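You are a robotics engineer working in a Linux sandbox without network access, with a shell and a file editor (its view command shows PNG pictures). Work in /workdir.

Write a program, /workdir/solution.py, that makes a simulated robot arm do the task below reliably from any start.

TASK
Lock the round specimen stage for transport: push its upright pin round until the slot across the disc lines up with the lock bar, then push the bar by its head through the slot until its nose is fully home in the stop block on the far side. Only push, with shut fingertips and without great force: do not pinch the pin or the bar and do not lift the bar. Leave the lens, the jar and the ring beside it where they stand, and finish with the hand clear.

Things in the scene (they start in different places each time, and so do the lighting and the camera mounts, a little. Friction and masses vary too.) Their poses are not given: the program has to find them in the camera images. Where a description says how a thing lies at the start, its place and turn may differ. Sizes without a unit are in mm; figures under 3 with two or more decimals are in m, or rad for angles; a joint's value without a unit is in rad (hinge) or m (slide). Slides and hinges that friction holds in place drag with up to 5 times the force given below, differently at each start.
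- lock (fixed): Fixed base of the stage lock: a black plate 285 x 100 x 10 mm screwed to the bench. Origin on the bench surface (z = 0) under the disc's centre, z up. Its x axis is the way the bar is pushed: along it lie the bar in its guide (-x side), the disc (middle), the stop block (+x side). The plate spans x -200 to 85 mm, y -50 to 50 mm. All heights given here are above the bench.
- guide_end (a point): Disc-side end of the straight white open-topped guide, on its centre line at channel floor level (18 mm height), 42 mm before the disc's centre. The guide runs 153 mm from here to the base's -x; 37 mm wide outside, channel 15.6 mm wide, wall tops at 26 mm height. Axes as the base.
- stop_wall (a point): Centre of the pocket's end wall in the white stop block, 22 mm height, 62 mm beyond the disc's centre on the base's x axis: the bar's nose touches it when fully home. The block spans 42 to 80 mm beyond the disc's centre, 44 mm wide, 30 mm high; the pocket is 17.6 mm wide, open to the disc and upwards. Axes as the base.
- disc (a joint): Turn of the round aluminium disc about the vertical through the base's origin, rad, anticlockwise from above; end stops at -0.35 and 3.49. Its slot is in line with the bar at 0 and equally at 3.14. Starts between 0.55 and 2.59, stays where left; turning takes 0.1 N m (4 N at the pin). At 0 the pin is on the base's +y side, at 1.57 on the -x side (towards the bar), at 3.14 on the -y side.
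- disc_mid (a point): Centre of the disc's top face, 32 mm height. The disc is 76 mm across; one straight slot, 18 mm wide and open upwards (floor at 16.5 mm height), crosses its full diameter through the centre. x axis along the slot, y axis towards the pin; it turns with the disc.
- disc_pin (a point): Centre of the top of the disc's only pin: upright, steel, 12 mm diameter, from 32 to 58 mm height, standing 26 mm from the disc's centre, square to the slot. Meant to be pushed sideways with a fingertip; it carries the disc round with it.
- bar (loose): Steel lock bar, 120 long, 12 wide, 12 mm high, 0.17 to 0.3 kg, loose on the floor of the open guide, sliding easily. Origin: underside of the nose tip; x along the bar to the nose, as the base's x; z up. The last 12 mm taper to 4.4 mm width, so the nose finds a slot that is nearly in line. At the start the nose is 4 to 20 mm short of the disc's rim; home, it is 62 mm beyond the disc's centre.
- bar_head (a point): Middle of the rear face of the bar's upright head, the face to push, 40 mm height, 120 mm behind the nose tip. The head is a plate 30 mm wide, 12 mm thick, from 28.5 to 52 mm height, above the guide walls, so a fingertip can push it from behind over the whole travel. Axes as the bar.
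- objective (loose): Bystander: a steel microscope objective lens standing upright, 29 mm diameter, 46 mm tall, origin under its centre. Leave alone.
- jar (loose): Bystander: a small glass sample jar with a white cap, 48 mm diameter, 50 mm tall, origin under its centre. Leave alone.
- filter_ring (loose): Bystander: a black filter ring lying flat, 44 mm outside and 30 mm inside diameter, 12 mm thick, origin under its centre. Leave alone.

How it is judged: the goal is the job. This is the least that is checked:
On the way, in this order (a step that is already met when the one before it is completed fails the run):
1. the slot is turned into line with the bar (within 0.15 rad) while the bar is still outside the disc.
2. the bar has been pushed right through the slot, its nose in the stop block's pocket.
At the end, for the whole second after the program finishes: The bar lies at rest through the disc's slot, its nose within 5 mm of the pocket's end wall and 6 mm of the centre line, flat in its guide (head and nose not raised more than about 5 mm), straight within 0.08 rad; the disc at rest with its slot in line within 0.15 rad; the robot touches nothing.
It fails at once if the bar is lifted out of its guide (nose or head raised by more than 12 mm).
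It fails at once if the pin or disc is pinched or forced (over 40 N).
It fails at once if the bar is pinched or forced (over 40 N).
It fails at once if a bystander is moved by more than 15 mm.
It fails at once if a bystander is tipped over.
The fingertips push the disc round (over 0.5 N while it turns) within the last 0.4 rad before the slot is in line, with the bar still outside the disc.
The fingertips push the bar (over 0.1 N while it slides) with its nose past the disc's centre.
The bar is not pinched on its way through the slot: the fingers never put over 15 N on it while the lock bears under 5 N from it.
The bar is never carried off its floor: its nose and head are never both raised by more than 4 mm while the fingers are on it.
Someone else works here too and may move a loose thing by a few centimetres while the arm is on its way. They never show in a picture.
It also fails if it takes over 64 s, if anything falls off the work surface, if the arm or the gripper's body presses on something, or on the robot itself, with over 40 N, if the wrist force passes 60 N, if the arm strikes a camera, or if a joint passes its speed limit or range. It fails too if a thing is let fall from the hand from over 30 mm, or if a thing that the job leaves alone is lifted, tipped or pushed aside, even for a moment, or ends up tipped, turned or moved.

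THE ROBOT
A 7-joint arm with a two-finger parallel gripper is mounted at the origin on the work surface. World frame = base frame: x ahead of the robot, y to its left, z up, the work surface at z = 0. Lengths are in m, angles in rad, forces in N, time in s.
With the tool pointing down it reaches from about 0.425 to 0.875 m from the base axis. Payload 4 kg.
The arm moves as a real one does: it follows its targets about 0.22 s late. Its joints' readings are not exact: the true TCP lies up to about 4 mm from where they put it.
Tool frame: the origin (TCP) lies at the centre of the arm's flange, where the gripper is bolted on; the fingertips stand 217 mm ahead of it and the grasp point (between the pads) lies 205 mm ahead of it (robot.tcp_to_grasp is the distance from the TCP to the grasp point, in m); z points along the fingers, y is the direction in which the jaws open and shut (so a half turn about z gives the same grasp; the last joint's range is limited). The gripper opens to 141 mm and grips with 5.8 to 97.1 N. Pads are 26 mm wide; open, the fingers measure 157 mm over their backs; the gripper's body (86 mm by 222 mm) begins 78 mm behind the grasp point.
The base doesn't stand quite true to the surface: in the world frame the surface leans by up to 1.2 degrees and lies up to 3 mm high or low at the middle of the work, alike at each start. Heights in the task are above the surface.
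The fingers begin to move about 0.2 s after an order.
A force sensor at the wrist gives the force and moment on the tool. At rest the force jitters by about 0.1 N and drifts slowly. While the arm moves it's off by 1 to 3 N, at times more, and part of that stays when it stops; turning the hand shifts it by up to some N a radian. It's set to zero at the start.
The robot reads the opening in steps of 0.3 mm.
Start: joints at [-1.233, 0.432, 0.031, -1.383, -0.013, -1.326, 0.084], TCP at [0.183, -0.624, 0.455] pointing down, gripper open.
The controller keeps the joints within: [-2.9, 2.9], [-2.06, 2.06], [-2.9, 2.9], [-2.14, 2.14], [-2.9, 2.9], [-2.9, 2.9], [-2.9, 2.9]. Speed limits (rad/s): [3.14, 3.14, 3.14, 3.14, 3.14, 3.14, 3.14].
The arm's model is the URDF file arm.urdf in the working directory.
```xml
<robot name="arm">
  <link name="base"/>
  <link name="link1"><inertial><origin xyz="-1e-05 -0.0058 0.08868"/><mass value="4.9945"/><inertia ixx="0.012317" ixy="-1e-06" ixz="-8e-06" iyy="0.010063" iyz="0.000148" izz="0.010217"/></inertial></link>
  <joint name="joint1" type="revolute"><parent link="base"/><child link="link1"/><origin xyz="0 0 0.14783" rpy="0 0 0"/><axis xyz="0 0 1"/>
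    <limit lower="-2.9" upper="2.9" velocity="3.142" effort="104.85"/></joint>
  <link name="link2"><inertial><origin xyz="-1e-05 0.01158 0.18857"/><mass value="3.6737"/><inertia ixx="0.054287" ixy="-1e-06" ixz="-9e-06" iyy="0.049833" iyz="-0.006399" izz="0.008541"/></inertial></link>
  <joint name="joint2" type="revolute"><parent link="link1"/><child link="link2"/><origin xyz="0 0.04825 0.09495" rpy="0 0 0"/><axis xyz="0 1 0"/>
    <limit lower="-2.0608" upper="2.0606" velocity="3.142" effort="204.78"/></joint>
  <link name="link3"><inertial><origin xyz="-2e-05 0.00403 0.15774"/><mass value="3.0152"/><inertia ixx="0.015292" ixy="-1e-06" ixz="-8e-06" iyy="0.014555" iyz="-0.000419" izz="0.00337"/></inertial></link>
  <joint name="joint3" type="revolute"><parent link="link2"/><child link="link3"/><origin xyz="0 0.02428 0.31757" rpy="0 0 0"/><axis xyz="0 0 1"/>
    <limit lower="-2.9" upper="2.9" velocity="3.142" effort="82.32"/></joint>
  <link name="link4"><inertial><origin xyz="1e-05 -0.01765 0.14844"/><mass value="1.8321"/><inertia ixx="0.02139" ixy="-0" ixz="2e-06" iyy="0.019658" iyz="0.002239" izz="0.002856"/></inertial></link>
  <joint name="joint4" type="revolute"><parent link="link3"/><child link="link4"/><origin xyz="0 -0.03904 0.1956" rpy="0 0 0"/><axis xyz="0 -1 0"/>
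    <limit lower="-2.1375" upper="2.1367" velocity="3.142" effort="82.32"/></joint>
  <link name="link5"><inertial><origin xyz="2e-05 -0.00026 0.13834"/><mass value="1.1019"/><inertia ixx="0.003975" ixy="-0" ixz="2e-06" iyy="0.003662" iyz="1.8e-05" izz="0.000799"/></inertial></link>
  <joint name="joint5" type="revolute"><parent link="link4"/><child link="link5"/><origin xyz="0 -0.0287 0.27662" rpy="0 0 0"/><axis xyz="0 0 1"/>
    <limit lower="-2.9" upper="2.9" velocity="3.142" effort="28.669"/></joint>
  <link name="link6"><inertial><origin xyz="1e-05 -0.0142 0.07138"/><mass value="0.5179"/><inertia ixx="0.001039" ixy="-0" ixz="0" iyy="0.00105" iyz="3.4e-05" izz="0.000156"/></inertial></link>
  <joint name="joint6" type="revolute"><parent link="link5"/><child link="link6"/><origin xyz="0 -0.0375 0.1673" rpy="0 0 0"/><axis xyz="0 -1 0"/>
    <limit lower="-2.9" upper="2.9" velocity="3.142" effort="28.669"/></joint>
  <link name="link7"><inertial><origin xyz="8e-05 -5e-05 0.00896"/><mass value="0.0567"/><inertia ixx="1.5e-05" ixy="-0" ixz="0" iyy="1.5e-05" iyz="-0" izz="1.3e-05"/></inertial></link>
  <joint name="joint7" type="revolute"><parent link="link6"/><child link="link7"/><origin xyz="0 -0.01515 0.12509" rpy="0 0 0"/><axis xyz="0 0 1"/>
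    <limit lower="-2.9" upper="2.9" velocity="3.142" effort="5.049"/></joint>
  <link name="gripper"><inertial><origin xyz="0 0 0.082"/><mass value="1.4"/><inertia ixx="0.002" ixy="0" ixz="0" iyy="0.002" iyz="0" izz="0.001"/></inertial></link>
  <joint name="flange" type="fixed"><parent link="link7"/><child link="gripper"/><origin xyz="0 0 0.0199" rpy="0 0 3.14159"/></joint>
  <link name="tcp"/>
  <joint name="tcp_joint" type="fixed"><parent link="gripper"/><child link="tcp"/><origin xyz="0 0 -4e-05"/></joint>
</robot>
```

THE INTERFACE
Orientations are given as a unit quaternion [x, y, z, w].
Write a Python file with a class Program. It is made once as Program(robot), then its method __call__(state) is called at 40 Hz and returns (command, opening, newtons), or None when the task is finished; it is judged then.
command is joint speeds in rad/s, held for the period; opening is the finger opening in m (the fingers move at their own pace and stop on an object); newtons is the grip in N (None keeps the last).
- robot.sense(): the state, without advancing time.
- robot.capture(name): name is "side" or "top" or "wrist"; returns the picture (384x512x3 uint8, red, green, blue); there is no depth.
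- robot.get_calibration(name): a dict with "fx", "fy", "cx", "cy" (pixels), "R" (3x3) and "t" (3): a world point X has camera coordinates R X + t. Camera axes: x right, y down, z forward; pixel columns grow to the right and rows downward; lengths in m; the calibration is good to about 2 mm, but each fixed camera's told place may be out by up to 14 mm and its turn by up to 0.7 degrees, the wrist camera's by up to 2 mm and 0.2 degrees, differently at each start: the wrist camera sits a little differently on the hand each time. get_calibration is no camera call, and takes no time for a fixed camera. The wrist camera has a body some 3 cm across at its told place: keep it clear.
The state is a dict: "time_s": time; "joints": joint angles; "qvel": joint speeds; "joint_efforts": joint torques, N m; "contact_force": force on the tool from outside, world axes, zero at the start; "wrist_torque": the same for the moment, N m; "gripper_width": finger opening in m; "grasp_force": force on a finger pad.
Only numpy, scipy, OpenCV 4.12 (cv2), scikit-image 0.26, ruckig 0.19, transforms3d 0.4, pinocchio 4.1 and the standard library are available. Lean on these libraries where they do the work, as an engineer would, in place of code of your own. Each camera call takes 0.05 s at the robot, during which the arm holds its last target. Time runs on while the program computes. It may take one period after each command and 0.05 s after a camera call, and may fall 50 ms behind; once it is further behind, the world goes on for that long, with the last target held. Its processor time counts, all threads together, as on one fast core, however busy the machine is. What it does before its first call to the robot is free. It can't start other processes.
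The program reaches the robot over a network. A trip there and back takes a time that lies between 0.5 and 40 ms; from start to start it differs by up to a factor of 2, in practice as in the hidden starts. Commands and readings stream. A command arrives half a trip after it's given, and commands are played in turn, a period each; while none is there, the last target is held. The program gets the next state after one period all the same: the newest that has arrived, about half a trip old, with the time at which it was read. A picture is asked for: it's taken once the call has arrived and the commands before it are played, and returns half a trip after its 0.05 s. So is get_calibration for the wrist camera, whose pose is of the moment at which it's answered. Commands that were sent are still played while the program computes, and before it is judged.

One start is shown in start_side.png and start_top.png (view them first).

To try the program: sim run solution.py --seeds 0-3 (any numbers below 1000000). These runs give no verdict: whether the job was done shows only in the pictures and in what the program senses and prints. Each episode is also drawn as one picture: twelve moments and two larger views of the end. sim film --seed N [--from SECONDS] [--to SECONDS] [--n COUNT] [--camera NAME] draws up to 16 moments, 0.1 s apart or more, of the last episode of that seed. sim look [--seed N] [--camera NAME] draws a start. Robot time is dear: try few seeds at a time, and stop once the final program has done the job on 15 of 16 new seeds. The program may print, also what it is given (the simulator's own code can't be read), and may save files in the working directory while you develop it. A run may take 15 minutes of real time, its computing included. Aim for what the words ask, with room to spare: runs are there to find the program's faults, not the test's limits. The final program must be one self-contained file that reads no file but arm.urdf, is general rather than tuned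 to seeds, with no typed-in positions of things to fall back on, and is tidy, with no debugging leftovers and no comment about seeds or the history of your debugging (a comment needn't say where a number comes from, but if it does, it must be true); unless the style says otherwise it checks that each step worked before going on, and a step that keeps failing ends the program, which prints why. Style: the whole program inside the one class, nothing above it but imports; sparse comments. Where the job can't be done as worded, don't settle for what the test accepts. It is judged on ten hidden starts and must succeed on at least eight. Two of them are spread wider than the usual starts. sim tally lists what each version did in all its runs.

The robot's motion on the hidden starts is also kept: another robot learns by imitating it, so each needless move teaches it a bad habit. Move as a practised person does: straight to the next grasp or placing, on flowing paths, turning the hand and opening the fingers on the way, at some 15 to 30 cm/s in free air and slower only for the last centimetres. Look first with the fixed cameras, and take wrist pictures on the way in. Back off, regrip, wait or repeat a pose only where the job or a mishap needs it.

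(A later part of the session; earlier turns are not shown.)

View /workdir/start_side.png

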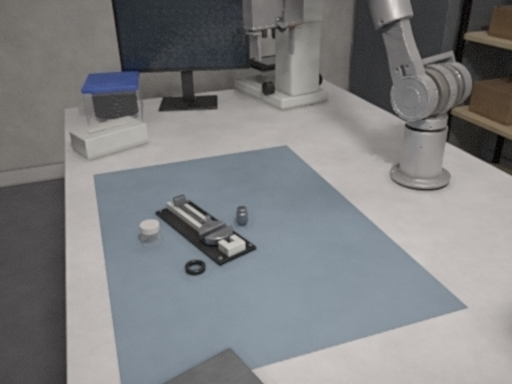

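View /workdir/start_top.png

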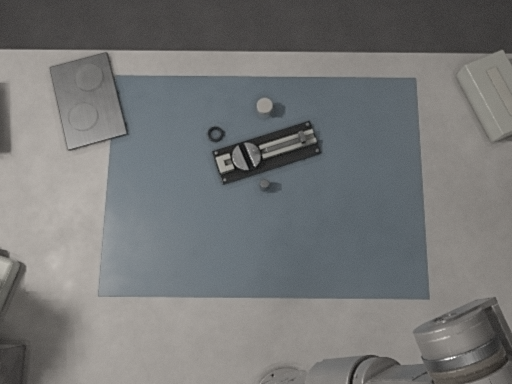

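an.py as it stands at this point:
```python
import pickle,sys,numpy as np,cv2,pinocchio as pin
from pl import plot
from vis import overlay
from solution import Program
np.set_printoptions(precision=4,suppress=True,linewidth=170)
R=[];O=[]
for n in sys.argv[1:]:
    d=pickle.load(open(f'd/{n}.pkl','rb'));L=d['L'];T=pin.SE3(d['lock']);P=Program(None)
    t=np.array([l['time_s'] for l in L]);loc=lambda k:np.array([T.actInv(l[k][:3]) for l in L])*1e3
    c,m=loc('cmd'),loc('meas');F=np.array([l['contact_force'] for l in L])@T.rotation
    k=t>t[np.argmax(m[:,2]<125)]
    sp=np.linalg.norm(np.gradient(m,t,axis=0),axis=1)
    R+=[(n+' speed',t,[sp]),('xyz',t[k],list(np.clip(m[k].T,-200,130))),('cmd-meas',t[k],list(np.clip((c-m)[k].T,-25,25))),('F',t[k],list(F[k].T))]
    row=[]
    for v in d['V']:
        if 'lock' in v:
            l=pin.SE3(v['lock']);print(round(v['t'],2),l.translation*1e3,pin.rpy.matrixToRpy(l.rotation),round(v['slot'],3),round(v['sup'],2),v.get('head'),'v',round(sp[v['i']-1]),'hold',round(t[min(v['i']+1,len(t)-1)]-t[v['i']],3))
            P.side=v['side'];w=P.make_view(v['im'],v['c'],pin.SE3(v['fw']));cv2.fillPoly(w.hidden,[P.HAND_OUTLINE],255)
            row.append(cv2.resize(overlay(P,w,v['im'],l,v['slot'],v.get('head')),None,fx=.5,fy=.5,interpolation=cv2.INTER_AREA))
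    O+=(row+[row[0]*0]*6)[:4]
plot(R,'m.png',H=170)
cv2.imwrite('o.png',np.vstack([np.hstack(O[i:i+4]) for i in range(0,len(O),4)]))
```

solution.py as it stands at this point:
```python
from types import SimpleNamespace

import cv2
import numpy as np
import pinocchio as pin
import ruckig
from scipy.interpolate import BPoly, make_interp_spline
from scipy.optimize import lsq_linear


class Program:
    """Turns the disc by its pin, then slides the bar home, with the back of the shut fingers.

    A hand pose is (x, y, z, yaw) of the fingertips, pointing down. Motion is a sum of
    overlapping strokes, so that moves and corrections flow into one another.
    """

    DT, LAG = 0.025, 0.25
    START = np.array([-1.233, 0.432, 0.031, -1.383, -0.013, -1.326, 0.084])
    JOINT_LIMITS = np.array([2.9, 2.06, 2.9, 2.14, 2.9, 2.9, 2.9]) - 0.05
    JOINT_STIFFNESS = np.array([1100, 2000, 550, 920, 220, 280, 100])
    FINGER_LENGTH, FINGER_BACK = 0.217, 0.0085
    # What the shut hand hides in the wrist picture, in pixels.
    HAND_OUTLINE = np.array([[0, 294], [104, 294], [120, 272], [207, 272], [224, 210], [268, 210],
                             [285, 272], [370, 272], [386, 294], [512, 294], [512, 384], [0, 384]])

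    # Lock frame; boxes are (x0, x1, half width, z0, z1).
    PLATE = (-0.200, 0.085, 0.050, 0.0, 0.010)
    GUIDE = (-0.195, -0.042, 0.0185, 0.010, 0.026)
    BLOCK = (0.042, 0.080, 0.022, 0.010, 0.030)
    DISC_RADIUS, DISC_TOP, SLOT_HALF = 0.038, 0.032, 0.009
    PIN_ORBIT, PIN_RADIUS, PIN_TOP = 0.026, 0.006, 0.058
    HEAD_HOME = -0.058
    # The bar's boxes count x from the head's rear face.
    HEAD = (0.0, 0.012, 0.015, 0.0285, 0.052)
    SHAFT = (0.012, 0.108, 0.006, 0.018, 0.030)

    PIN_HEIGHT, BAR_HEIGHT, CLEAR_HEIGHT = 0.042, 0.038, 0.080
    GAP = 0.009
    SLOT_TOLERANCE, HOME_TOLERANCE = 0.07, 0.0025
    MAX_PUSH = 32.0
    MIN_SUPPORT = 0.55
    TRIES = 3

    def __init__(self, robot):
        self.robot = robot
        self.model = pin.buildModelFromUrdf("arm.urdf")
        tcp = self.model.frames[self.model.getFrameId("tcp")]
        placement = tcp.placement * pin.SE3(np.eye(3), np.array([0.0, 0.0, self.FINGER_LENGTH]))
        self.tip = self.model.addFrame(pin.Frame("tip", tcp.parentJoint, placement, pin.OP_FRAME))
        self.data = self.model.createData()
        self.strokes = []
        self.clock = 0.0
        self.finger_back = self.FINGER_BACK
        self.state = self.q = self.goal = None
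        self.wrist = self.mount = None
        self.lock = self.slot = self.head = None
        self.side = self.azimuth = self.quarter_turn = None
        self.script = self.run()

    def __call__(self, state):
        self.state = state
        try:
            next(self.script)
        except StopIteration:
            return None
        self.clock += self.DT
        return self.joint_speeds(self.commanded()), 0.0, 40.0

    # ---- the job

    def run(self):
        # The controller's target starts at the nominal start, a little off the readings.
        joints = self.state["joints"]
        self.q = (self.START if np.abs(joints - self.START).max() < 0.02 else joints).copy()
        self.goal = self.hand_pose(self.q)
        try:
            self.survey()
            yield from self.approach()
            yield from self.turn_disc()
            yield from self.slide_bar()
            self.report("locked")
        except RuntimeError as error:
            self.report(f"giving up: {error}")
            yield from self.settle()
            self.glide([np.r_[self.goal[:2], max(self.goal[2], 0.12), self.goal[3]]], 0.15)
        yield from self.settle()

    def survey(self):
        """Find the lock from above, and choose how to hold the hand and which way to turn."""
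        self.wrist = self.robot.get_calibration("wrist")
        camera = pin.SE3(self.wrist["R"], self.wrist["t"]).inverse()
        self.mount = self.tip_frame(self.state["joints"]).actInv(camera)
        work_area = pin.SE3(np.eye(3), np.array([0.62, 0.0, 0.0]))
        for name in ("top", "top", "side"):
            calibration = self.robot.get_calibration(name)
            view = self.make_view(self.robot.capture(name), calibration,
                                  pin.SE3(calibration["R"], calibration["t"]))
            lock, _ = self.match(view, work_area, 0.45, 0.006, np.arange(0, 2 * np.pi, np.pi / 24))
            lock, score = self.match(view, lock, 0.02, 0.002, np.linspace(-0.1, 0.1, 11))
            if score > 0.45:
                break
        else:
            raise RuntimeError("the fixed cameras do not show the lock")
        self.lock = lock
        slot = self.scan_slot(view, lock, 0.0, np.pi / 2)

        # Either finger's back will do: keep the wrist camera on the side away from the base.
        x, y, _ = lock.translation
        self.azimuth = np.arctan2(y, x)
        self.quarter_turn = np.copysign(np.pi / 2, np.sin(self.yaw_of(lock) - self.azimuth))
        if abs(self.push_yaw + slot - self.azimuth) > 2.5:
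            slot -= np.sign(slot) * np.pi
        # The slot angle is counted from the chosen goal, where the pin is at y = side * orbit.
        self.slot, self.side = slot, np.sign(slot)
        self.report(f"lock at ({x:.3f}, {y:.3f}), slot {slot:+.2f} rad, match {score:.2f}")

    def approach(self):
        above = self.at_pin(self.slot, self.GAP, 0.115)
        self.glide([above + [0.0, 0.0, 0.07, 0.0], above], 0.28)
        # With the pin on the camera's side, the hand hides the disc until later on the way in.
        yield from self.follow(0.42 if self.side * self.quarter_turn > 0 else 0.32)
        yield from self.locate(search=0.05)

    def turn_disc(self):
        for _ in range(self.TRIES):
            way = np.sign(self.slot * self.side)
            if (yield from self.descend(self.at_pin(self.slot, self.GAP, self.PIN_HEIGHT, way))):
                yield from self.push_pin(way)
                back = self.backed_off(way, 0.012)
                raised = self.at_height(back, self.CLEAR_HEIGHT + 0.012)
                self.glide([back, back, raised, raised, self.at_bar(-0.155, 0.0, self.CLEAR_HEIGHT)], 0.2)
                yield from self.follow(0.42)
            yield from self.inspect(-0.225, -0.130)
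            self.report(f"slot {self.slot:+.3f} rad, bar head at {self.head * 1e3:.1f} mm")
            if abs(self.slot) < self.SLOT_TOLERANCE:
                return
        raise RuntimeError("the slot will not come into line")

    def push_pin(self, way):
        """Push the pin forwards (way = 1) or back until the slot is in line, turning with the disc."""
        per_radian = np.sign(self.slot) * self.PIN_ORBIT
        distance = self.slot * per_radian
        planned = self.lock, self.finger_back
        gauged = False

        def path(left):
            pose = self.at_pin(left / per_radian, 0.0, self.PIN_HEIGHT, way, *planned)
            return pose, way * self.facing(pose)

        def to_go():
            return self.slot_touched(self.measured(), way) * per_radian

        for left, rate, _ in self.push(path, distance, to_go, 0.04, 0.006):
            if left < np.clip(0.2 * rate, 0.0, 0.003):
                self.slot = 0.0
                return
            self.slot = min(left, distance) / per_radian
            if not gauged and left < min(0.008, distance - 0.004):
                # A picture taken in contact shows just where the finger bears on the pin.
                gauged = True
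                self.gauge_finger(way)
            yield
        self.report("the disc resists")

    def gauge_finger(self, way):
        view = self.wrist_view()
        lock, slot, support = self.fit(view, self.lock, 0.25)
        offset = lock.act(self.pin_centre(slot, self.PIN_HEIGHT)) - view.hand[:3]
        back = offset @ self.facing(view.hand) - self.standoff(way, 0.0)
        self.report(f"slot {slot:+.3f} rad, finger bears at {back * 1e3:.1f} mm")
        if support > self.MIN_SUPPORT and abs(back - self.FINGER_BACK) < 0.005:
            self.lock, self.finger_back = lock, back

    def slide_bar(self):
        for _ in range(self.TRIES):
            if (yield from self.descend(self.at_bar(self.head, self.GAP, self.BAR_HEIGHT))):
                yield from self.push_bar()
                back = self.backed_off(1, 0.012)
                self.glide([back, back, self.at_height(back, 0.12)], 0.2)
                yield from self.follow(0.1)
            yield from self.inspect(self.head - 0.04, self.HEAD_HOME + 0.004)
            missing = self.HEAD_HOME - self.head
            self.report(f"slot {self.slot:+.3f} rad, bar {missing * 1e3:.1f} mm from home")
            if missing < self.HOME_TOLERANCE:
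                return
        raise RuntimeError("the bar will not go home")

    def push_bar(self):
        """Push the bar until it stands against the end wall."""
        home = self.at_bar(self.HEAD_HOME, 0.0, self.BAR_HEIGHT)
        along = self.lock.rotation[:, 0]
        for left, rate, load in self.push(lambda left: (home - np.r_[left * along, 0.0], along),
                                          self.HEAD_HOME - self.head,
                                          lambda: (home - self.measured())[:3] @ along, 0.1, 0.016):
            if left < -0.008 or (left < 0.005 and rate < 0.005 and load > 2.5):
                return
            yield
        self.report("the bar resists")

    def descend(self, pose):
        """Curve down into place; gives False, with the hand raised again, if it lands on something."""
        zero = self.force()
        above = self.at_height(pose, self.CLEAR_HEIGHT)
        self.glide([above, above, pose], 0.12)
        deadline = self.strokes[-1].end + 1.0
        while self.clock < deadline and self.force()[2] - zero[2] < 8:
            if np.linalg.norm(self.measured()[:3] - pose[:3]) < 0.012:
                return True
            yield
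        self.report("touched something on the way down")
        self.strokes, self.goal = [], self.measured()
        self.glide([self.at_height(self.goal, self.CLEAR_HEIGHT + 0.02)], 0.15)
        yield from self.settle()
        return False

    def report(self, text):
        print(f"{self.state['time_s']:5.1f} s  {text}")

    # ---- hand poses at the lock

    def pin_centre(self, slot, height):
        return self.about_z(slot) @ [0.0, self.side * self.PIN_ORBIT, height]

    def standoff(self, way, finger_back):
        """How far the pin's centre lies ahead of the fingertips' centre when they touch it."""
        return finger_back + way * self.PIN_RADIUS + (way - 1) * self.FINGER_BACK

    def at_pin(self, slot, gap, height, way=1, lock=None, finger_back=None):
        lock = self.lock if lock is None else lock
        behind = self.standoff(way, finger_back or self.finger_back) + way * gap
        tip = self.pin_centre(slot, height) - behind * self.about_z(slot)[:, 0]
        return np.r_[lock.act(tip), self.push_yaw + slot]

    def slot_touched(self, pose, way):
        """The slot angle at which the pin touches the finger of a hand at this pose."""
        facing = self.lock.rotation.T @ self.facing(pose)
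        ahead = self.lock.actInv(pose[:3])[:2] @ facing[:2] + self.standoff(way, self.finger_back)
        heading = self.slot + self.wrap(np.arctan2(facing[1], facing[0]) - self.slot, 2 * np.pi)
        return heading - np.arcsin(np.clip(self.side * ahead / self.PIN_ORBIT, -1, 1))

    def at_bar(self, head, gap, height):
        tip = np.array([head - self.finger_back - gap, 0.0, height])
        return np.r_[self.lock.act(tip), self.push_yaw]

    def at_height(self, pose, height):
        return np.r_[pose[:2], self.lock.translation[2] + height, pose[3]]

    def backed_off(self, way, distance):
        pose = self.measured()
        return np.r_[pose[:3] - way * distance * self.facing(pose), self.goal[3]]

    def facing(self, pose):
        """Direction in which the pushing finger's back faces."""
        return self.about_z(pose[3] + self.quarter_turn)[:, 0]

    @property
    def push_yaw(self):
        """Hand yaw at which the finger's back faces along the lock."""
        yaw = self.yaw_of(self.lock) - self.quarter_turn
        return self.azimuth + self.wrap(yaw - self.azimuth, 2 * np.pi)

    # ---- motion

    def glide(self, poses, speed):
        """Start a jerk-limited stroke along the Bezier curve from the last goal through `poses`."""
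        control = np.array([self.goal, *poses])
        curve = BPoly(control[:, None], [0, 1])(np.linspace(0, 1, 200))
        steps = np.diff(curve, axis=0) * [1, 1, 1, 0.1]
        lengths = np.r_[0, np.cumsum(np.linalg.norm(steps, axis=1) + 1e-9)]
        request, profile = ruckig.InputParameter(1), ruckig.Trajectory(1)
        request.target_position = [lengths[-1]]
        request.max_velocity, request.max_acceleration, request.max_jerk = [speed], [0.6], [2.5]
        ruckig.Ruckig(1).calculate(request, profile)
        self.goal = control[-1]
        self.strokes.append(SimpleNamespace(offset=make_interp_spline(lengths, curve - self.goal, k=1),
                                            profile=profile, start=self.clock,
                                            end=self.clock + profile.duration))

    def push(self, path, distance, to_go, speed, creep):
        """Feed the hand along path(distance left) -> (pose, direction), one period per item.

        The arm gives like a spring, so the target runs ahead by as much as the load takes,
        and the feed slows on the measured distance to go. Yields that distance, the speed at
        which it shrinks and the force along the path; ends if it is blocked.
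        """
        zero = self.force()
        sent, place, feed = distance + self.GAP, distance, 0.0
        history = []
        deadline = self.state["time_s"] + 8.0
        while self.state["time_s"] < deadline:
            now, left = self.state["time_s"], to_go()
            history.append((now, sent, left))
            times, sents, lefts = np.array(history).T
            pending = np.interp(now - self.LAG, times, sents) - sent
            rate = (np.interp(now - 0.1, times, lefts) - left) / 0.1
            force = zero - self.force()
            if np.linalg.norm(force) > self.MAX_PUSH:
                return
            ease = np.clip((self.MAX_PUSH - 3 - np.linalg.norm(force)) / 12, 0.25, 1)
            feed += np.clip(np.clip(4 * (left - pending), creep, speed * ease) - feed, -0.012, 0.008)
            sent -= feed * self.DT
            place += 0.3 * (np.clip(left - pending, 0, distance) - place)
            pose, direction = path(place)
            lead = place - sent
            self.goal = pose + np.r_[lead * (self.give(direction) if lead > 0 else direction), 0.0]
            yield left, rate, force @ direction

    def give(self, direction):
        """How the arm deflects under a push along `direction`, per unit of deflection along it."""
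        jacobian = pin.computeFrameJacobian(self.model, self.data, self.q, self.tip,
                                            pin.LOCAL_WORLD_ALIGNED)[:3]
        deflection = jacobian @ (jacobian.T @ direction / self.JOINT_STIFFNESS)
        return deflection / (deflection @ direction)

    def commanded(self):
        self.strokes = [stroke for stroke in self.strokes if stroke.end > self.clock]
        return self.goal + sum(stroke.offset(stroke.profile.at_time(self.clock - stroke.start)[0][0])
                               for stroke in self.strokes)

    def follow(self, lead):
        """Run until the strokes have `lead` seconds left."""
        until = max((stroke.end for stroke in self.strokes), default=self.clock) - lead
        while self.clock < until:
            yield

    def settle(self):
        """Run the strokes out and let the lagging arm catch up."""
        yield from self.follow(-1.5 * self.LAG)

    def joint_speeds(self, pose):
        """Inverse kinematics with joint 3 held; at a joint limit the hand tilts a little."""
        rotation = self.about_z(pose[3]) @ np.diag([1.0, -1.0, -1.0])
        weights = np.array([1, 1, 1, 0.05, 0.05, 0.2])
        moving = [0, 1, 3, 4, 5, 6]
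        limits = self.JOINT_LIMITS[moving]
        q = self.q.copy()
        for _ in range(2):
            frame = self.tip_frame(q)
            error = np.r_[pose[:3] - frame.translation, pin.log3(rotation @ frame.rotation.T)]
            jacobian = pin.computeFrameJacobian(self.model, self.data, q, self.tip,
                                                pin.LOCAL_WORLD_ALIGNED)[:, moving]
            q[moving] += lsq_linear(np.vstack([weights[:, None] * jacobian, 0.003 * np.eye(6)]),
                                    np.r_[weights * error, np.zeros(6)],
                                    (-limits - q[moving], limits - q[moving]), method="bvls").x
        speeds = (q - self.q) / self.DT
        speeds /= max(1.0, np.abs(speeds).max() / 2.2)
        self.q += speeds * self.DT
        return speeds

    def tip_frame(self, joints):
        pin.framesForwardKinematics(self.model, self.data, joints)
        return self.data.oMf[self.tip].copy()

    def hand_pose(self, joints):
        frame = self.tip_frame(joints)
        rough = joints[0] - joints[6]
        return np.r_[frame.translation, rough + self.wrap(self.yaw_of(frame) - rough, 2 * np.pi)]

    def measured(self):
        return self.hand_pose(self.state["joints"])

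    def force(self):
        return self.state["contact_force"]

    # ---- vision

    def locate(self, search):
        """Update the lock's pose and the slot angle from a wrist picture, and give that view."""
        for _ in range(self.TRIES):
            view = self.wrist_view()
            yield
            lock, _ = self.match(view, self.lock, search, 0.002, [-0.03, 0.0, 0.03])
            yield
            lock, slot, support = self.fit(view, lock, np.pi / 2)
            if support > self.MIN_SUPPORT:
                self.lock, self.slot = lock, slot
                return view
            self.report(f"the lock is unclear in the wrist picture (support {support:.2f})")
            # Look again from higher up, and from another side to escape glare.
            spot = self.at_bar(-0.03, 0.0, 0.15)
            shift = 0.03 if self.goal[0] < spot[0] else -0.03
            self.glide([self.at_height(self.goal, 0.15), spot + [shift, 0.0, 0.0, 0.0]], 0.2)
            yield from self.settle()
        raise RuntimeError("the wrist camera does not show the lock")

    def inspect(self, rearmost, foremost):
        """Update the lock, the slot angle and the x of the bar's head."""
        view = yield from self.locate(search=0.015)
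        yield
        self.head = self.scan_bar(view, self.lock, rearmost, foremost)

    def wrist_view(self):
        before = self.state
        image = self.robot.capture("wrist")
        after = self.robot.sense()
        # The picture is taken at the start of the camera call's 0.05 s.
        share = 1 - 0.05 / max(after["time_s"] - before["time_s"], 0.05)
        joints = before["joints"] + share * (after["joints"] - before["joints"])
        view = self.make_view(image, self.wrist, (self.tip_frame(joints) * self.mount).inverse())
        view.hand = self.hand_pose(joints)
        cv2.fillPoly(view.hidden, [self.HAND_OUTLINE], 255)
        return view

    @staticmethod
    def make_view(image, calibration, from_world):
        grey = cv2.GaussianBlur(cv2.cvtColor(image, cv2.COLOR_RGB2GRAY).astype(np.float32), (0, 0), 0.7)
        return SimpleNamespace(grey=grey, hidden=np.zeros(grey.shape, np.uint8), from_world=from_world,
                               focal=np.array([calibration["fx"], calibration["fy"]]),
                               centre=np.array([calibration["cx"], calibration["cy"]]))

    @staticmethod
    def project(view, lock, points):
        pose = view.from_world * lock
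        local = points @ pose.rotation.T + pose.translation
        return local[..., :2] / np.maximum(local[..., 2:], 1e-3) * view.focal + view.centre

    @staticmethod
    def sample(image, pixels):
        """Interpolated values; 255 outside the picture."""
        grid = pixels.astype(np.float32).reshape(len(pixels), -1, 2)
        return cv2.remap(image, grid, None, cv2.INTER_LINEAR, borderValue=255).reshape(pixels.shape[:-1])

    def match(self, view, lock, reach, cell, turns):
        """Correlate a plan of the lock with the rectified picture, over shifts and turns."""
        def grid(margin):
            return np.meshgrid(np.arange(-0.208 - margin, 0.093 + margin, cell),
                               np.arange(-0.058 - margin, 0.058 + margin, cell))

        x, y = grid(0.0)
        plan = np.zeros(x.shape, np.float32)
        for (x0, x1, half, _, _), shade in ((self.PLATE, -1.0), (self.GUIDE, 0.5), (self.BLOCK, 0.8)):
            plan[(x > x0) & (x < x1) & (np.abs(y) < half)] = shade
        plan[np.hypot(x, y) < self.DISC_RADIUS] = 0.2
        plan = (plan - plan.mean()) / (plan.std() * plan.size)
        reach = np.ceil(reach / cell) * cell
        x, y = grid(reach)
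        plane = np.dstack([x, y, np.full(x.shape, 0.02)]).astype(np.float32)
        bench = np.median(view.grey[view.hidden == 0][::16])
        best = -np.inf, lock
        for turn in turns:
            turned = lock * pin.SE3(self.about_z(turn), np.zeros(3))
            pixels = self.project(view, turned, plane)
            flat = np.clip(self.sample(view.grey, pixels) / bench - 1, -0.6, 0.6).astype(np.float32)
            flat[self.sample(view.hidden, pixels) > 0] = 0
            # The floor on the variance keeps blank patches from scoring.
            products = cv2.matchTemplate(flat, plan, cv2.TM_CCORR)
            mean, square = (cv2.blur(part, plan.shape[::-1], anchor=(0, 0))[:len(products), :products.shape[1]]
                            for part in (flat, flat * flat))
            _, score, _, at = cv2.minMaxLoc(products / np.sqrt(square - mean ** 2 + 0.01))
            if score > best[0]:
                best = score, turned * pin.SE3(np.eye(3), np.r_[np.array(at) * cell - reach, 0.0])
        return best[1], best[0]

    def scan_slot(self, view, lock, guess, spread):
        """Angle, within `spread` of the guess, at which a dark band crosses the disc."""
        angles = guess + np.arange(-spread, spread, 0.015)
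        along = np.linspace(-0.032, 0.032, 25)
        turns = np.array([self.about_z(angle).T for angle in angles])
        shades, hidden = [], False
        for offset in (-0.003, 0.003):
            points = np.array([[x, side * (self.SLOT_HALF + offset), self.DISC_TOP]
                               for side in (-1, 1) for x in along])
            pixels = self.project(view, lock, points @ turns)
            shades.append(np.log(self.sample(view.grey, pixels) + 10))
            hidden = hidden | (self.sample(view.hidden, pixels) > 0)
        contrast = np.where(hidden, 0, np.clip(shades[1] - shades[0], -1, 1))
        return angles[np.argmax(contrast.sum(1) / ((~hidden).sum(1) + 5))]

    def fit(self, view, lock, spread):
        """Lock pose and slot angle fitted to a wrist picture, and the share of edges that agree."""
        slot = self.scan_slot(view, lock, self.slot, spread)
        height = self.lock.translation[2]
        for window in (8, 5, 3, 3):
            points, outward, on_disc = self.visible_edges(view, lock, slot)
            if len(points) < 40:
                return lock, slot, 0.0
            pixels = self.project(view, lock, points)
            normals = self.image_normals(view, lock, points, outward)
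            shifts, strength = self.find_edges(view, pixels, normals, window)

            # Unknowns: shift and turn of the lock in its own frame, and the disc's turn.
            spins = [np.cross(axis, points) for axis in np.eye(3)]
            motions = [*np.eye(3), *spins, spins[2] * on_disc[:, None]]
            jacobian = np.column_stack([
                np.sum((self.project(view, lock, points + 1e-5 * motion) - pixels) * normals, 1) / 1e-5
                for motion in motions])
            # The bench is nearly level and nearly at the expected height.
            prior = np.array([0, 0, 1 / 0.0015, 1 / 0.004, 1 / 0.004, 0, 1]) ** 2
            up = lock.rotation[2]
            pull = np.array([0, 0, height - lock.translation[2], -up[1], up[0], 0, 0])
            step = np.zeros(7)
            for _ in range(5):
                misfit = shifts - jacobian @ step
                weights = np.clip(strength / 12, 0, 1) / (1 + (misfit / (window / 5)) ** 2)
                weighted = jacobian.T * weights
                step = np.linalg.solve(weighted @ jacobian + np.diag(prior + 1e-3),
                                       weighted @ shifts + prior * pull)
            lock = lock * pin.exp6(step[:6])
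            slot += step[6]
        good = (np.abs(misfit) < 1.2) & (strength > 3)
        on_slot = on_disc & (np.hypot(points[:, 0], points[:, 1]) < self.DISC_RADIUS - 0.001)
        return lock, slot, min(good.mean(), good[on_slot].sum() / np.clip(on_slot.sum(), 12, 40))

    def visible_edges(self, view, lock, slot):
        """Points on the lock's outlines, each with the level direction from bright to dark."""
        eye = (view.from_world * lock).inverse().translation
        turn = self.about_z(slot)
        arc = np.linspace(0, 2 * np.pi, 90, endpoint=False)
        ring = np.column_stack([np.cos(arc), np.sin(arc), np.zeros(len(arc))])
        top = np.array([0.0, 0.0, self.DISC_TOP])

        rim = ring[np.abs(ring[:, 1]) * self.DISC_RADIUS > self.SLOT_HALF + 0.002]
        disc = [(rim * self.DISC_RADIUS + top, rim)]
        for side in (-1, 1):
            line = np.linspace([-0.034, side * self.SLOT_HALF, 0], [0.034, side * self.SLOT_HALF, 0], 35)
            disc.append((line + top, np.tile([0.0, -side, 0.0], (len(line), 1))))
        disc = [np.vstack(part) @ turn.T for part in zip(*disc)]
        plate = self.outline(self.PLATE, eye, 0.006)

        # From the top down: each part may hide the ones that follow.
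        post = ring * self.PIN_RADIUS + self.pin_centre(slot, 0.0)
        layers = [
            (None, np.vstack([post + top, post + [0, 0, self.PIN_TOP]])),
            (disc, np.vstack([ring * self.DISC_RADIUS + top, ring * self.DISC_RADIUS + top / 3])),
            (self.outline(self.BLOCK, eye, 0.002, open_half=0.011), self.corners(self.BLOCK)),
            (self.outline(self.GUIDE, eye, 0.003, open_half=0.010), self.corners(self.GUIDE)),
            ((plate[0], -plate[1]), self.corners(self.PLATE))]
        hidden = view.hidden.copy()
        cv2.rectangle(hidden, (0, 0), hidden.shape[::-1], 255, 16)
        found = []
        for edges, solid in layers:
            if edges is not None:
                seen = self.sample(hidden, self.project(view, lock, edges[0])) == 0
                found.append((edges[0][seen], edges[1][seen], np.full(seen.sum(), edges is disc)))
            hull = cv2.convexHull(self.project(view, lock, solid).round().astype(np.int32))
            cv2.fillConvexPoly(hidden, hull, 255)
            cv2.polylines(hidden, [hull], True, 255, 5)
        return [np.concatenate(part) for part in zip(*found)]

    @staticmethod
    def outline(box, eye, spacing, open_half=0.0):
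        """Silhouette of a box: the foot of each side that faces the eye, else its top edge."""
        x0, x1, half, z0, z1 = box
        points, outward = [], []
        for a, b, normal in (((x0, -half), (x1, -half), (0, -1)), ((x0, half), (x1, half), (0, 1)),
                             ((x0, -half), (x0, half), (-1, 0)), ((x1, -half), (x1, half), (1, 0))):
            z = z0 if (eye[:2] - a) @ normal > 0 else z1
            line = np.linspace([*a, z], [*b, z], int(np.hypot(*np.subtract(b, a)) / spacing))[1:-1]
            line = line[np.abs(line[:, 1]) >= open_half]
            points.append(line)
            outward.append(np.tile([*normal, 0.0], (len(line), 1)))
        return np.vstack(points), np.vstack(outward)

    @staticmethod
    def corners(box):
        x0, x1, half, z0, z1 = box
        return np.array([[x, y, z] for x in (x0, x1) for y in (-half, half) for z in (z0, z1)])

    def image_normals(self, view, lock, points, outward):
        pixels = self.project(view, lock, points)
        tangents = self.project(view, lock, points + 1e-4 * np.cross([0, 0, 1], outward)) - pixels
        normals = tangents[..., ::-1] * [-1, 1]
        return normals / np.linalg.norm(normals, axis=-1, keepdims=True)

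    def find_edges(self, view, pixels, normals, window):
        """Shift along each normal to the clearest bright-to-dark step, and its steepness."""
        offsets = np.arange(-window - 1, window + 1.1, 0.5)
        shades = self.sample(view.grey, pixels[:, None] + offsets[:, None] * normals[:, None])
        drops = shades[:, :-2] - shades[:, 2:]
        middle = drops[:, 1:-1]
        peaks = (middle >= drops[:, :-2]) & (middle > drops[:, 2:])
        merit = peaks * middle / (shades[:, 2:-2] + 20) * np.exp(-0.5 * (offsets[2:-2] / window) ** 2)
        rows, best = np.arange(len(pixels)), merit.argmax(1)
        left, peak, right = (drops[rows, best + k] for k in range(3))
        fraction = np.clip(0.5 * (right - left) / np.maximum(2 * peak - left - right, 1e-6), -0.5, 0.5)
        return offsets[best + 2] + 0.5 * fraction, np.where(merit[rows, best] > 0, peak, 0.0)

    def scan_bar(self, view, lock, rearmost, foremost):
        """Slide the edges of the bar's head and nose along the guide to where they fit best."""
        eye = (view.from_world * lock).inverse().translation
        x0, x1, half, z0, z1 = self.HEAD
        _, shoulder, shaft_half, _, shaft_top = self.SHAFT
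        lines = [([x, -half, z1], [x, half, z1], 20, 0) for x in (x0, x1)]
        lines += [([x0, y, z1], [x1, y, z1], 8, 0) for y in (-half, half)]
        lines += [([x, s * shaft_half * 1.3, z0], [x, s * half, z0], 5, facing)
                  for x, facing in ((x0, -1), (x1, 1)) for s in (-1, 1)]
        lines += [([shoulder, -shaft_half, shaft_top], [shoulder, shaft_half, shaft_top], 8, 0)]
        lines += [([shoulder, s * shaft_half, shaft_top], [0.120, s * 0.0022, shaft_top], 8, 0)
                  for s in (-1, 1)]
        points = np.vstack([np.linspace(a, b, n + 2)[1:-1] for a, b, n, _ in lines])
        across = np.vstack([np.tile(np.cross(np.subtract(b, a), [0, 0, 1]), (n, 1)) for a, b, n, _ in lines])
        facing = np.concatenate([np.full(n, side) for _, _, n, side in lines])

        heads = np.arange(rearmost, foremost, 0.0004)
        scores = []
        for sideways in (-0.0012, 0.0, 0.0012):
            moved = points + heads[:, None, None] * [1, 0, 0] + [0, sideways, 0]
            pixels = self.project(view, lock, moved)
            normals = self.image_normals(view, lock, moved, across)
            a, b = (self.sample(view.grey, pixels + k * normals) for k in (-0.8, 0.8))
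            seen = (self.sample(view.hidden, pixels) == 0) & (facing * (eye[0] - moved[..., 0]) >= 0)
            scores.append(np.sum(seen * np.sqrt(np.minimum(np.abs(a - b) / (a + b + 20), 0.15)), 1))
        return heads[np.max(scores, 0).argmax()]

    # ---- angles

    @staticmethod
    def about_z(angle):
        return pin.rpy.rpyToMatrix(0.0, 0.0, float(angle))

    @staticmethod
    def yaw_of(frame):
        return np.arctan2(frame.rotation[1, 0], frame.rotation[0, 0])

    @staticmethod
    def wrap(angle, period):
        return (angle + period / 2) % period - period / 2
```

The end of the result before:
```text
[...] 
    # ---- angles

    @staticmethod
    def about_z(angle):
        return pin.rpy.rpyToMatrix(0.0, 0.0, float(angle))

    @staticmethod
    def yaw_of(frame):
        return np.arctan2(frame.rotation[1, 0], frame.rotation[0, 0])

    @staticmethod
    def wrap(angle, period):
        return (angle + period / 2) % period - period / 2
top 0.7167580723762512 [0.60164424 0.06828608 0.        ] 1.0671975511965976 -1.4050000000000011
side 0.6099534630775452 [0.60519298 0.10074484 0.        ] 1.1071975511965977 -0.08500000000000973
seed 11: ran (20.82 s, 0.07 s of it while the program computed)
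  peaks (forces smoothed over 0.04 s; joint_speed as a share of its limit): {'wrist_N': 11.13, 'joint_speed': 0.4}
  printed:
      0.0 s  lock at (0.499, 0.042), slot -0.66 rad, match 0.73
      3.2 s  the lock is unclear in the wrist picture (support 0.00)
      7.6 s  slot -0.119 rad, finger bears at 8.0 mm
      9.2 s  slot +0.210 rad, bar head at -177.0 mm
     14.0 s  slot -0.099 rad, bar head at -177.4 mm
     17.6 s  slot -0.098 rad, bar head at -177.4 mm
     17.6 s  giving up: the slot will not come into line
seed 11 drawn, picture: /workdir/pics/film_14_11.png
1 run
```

```bash
cd /workdir; python - <<'E'
s=open('solution.py').read()
def rep(x,y,n=1):
    global s
    assert s.count(x)==n,x
    s=s.replace(x,y)
rep('''        for left, rate, _ in self.push(path, distance, to_go, 0.04, 0.006):
            if left < np.clip(0.2 * rate, 0.0, 0.003):
''','''        speed = np.clip(2.5 * distance, 0.01, 0.04)
        for left, rate, load in self.push(path, distance, to_go, speed, 0.006):
            # Once the finger is loaded, the disc runs on a little after the feed stops.
            run_on = np.clip(0.2 * rate, 0.0, 0.002) if load > 3 else 0.0
            if left < run_on:
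''')
rep("if not gauged and left < min(0.008, distance - 0.004):","if not gauged and (left < min(0.008, distance - 0.004) or (left < 0.006 and load > 3)):")
rep('''        yield from self.locate(search=0.05)
''','''        yield from self.locate(search=0.05)
        self.side = np.sign(self.slot)
''')
open('solution.py','w').write(s)
E
sed -n '/^Base=Program/,$p' rec.py | sed 's/Base=Program/B0=Program/; s/class Program(Base)/class Program(B0)/; s/(0 if s.k==1 else sup)/sup/' > rec.txt; (cat solution.py; echo; cat rec.txt; sed 's/return Base.make_view/return Base.make_view/' wrap.txt) > rec.py; sim run rec.py --seeds 11 | tee out.txt; python an.py $(grep -o 'r_[0-9_-]*$' out.txt)
```

View /workdir/m.png

```text
seed 11: ran (21.38 s)
  peaks (forces smoothed over 0.04 s; joint_speed as a share of its limit): {'wrist_N': 9.8, 'joint_speed': 0.24}
  printed:
      0.0 s  lock at (0.499, 0.042), slot -0.66 rad, match 0.73
      5.4 s  slot -0.028 rad, finger bears at 7.8 mm
      6.8 s  slot +0.238 rad, bar head at -176.6 mm
     10.1 s  slot +0.200 rad, finger bears at 8.1 mm
     11.9 s  slot -0.052 rad, bar head at -177.0 mm
     16.3 s  slot -0.048 rad, bar 17.0 mm from home
     19.7 s  slot -0.048 rad, bar -0.6 mm from home
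     19.7 s  locked
    r_514_38
seed 11 drawn, picture: /workdir/pics/film_15_11.png
1 run
3.05 [516.0725  40.7811  -0.5294] [-0.0051 -0.      1.1007] -0.661 0.8 None v 252 hold 0.092
5.37 [514.8091  39.3579  -1.9002] [-0.0026 -0.001   1.1033] -0.028 0.87 None v 28 hold 0.092
6.68 [513.3654  37.3277  -2.9545] [-0.0045  0.0005  1.0992] 0.238 0.84 -0.17659999999999862 v 198 hold 0.092
10.07 [514.5076  37.8699  -2.0109] [-0.0026  0.0015  1.0966] 0.2 0.91 None v 16 hold 0.092
11.74 [513.4912  36.5262  -1.9271] [-0.0034 -0.0007  1.0983] -0.052 0.83 -0.17699999999999863 v 200 hold 0.092
16.16 [514.7004  38.3346  -1.6276] [-0.0045  0.004   1.1002] -0.048 0.96 -0.07499999999999457 v 114 hold 0.092
19.52 [514.6561  38.271   -1.5079] [-0.004   0.0039  1.0999] -0.048 0.93 -0.05739999999999493 v 116 hold 0.092
```

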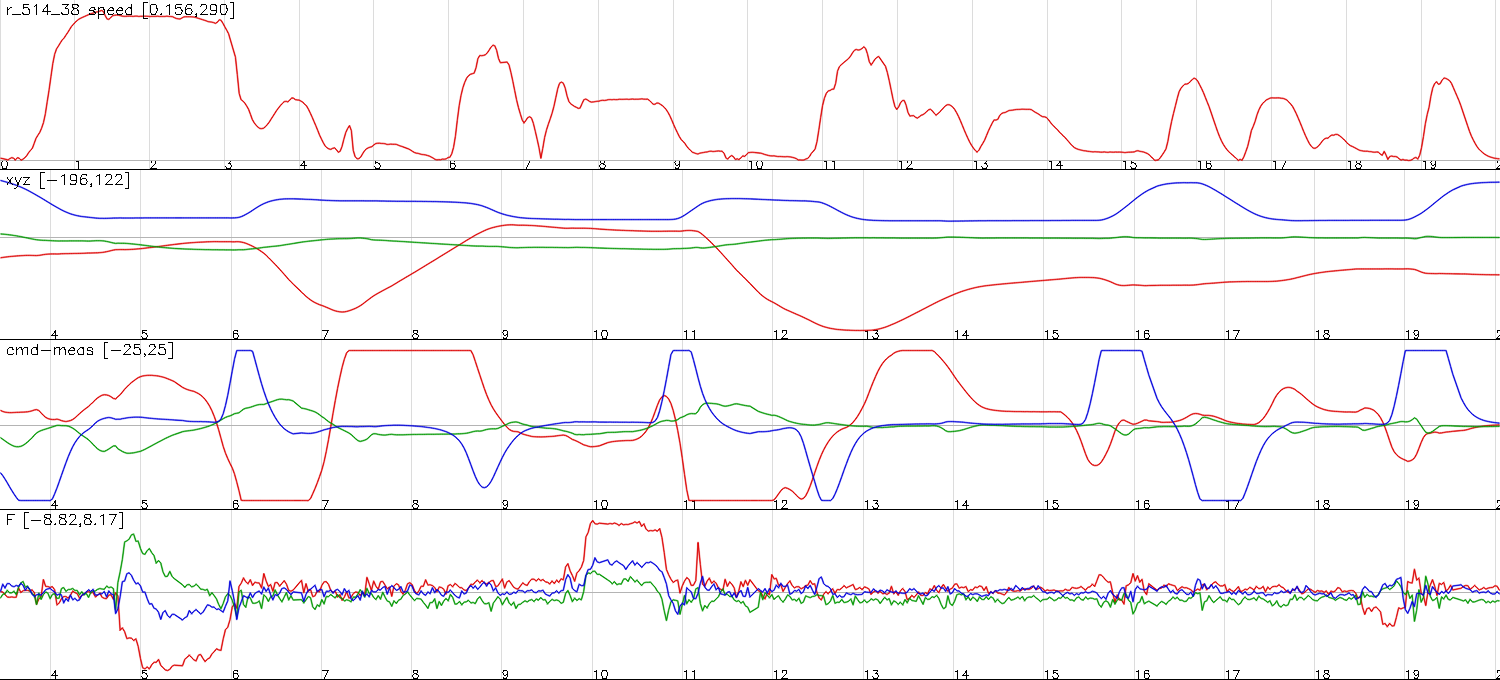

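```bash
cd /workdir; python - <<'E'
s=open('solution.py').read()
def rep(x,y,n=1):
    global s
    assert s.count(x)==n,x
    s=s.replace(x,y)
rep('''                back = self.backed_off(way, 0.012)
                raised = self.at_height(back, self.CLEAR_HEIGHT + 0.012)
                self.glide([back, back, raised, raised, self.at_bar(-0.155, 0.0, self.CLEAR_HEIGHT)], 0.2)
                yield from self.follow(0.42)
''','''                yield from self.leave_pin(way)
''')
rep('''    def gauge_finger(self''','''    def leave_pin(self, way):
        """Ease off the pin and arc over towards the bar's head."""
        back = self.backed_off(way, 0.012)
        raised = self.at_height(back, self.CLEAR_HEIGHT + 0.012)
        route = [back, back, raised, raised]
        if way < 0:
            # The pin stands in the way: rise clear of it first.
            self.glide(route, 0.2)
            yield from self.follow(0.2)
            route = []
        self.glide([*route, self.at_bar(-0.155, 0.0, self.CLEAR_HEIGHT)], 0.2)
        yield from self.follow(0.42)

    def gauge_finger(self''')
rep('''            # Once the finger is loaded, the disc runs on a little after the feed stops.
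            run_on = np.clip(0.2 * rate, 0.0, 0.002) if load > 3 else 0.0
            if left < run_on:
''','''            touching = load > 3 or left < distance - 0.004
            # The disc runs on a little after the feed stops.
            if left < touching * np.clip(0.2 * rate, 0.0, 0.002):
''')
rep("if not gauged and (left < min(0.008, distance - 0.004) or (left < 0.006 and load > 3)):","if touching and left < 0.008 and not gauged:")
rep("""        x0, x1, half, z0, z1 = self.HEAD
        _, shoulder, shaft_half, _, shaft_top = self.SHAFT
""","""        x0, x1, half, z0, z1 = self.HEAD
        shoulder, shaft_half, shaft_top = self.SHOULDER
""")
rep("[0.120, s * 0.0022, shaft_top]","np.multiply(self.NOSE, [1, s, 1])")
rep("""    # The bar's boxes count x from the head's rear face.""","""    # The bar counts x from the head's rear face; its taper runs from shoulder to nose.""")
rep("    SHAFT = (0.012, 0.108, 0.006, 0.018, 0.030)\n","    SHOULDER, NOSE = (0.108, 0.006, 0.030), (0.120, 0.0022, 0.030)\n")
open('solution.py','w').write(s)
E
python mock.py | grep '^(' | cut -c1-70; python t3.py | sed -n 1,5p; sim run solution.py --seeds 100-107 | tee f1.txt
```

```text
(11.725000000000001, 'locked', np.float64(1.6), array([1.23, 0.51, 0.0
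(17.35, 'locked', np.float64(1.37), array([1.23, 0.47, 0.03, 1.97, 0.0
(0.44, 0.25, 0.6, -1.5) (12.625, 'locked', np.float64(1.63), array([1.
(0.44, -0.2, 2.6, 1.5) (11.225000000000001, 'locked', np.float64(1.46)
(0.75, 0.2, 2.5, 1.4) (13.100000000000001, 'locked', np.float64(1.54),
(0.8, -0.1, -1.5, 0.6) (11.875, 'locked', np.float64(1.39), array([1.2
(0.6, 0, 0.1, -1.2) (12.225000000000001, 'locked', np.float64(1.62), a
(0.6, 0, 3.0, 1.2) (12.350000000000001, 'locked', np.float64(1.48), ar
d/r_450_22.pkl min z over disc 42.8 over guide 37.5 max|y| at bar 1.7 max|q| [1.233 0.433 0.031 2.09  0.022 1.327 1.325]
    0 [ 0.023  0.415  1.181  0.002  0.    -0.904] [ 0.115  0.491  1.08   0.003  0.    -0.884]
    1 [ 0.055  0.06   0.249  0.001  0.    -0.886] [ 0.061  0.045  0.171  0.005  0.    -0.75 ]
    2 [ 0.052  0.094  0.233  0.     0.    -0.91 ] [ 0.107  0.124  0.598  0.003  0.    -0.916]
    3 [ 0.046  0.062  0.244  0.     0.4   -0.921] [ 0.167  0.29   0.511  0.002  0.4   -0.927]
seed 100: ran (14.0 s, 0.14 s of it while the program computed)
  peaks (forces smoothed over 0.04 s; joint_speed as a share of its limit): {'wrist_N': 26.01, 'joint_speed': 0.3}
  printed:
      0.0 s  lock at (0.528, 0.157), slot -1.15 rad, match 0.75
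      6.7 s  slot -0.204 rad, finger bears at 8.4 mm
      8.2 s  slot +0.012 rad, bar head at -162.2 mm
     12.3 s  slot +0.017 rad, bar -0.6 mm from home
     12.3 s  locked
seed 101: ran (14.22 s, 0.53 s of it while the program computed)
  peaks (forces smoothed over 0.04 s; joint_speed as a share of its limit): {'wrist_N': 20.78, 'joint_speed': 0.38}
  printed:
      0.0 s  lock at (0.526, 0.133), slot -0.61 rad, match 0.72
      6.4 s  slot -0.333 rad, finger bears at 7.8 mm
      8.2 s  slot +0.011 rad, bar head at -173.8 mm
     12.4 s  slot +0.010 rad, bar -1.0 mm from home
     12.4 s  locked
seed 102: ran (13.41 s, 0.48 s of it while the program computed)
  peaks (forces smoothed over 0.04 s; joint_speed as a share of its limit): {'wrist_N': 18.82, 'joint_speed': 0.28}
  printed:
      0.0 s  lock at (0.449, 0.004), slot -0.55 rad, match 0.68
      5.8 s  slot -0.343 rad, finger bears at 8.5 mm
      7.5 s  slot +0.004 rad, bar head at -168.2 mm
     11.7 s  slot +0.005 rad, bar -0.2 mm from home
     11.7 s  locked
seed 103: ran (13.33 s, 0.48 s of it while the program computed)
  peaks (forces smoothed over 0.04 s; joint_speed as a share of its limit): {'wrist_N': 16.41, 'joint_speed': 0.44}
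  printed:
      0.0 s  lock at (0.505, -0.015), slot -1.17 rad, match 0.73
      5.9 s  slot -0.333 rad, finger bears at 6.6 mm
      7.5 s  slot +0.031 rad, bar head at -165.8 mm
     11.5 s  slot +0.026 rad, bar -1.4 mm from home
     11.5 s  locked
seed 104: ran (13.22 s, 0.27 s of it while the program computed)
  peaks (forces smoothed over 0.04 s; joint_speed as a share of its limit): {'wrist_N': 10.19, 'joint_speed': 0.4}
  printed:
      0.0 s  lock at (0.487, 0.103), slot -1.27 rad, match 0.75
      5.9 s  slot -0.181 rad, finger bears at 9.1 mm
      7.2 s  slot +0.030 rad, bar head at -173.0 mm
     11.3 s  slot +0.031 rad, bar -0.6 mm from home
     11.3 s  locked
seed 105: ran (13.77 s, 0.18 s of it while the program computed)
  peaks (forces smoothed over 0.04 s; joint_speed as a share of its limit): {'wrist_N': 9.28, 'joint_speed': 0.4}
  printed:
      0.0 s  lock at (0.548, 0.132), slot -1.33 rad, match 0.67
      6.2 s  slot -0.271 rad, finger bears at 6.5 mm
      7.7 s  slot +0.005 rad, bar head at -173.0 mm
     12.0 s  slot +0.002 rad, bar -1.0 mm from home
     12.0 s  locked
seed 106: ran (15.83 s, 0.34 s of it while the program computed)
  peaks (forces smoothed over 0.04 s; joint_speed as a share of its limit): {'wrist_N': 12.19, 'joint_speed': 0.38}
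  printed:
      0.0 s  lock at (0.490, -0.102), slot +1.20 rad, match 0.72
      5.5 s  slot +0.225 rad, finger bears at 8.6 mm
      7.0 s  the lock is unclear in the wrist picture (support 0.47)
      8.9 s  slot +0.024 rad, bar head at -163.0 mm
     14.1 s  slot +0.011 rad, bar -0.6 mm from home
     14.1 s  locked
seed 107: ran (13.76 s, 0.33 s of it while the program computed)
  peaks (forces smoothed over 0.04 s; joint_speed as a share of its limit): {'wrist_N': 13.64, 'joint_speed': 0.4}
  printed:
      0.0 s  lock at (0.495, 0.109), slot +0.89 rad, match 0.76
      6.0 s  slot +0.316 rad, finger bears at 8.0 mm
      7.8 s  slot +0.023 rad, bar head at -171.0 mm
     12.0 s  slot +0.020 rad, bar -1.0 mm from home
     12.0 s  locked
seed 100 drawn, picture: /workdir/pics/film_23_100.png
seed 101 drawn, picture: /workdir/pics/film_23_101.png
seed 102 drawn, picture: /workdir/pics/film_23_102.png
seed 103 drawn, picture: /workdir/pics/film_23_103.png
seed 104 drawn, picture: /workdir/pics/film_23_104.png
seed 105 drawn, picture: /workdir/pics/film_23_105.png
seed 106 drawn, picture: /workdir/pics/film_23_106.png
seed 107 drawn, picture: /workdir/pics/film_23_107.png
8 run
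Traceback (most recent call last):
  File "/workdir/t3.py", line 15, in <module>
    e=[.035,.003,.005,.005][k]
      ~~~~~~~~~~~~~~~~~~~~~^^^
IndexError: list index out of range
```

View /workdir/pics/film_23_106.png

```bash
cd /workdir; sim film --seed 106 --from 6.5 --to 8.9 --n 9 --camera wrist
```

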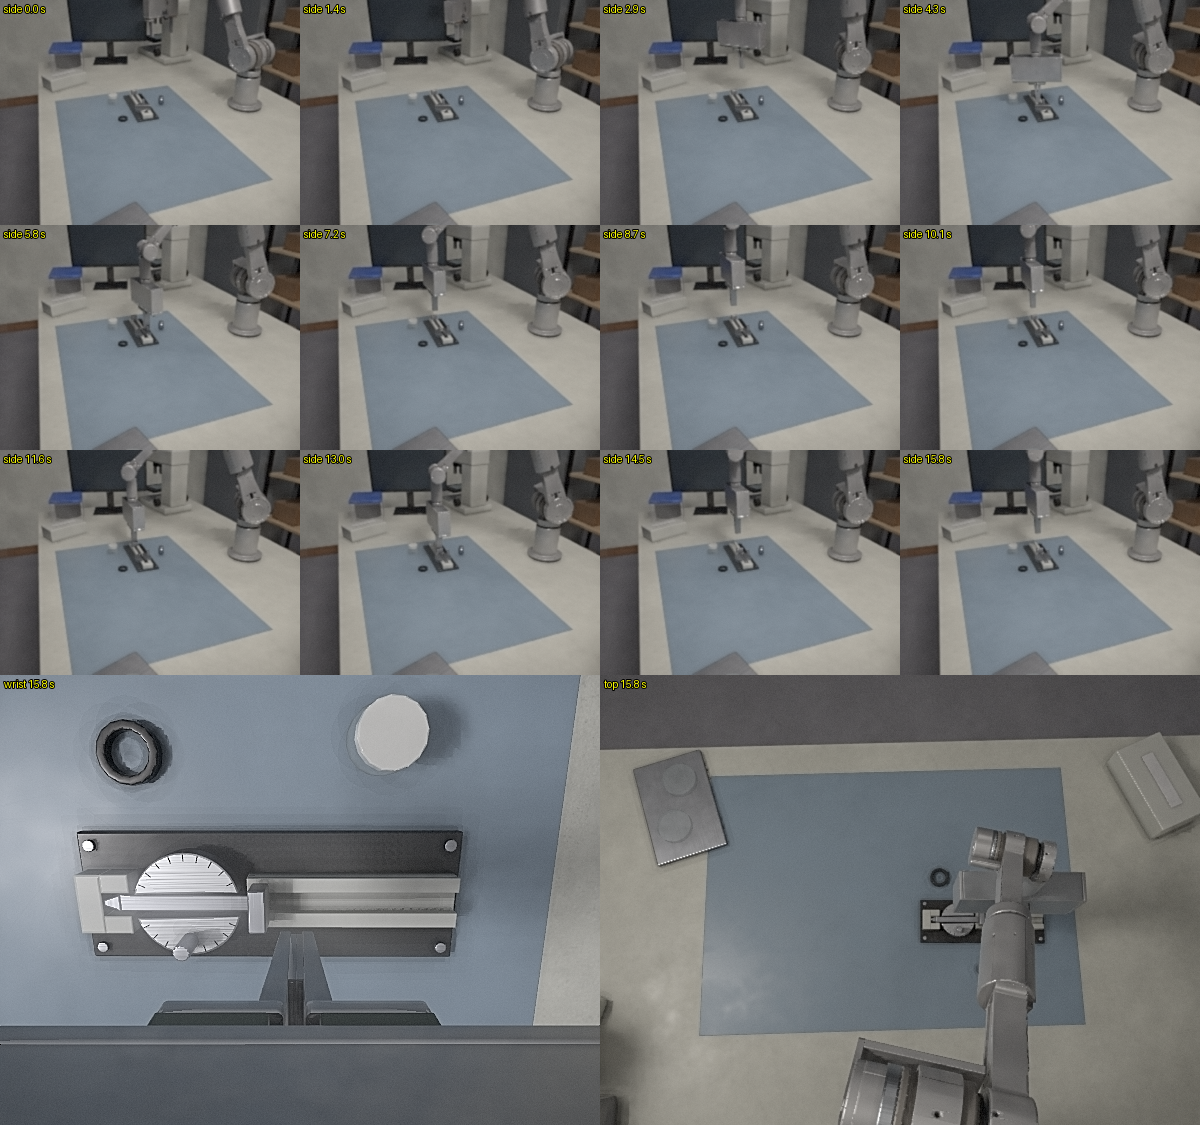

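```text
picture: /workdir/pics/part_0_106.png
```

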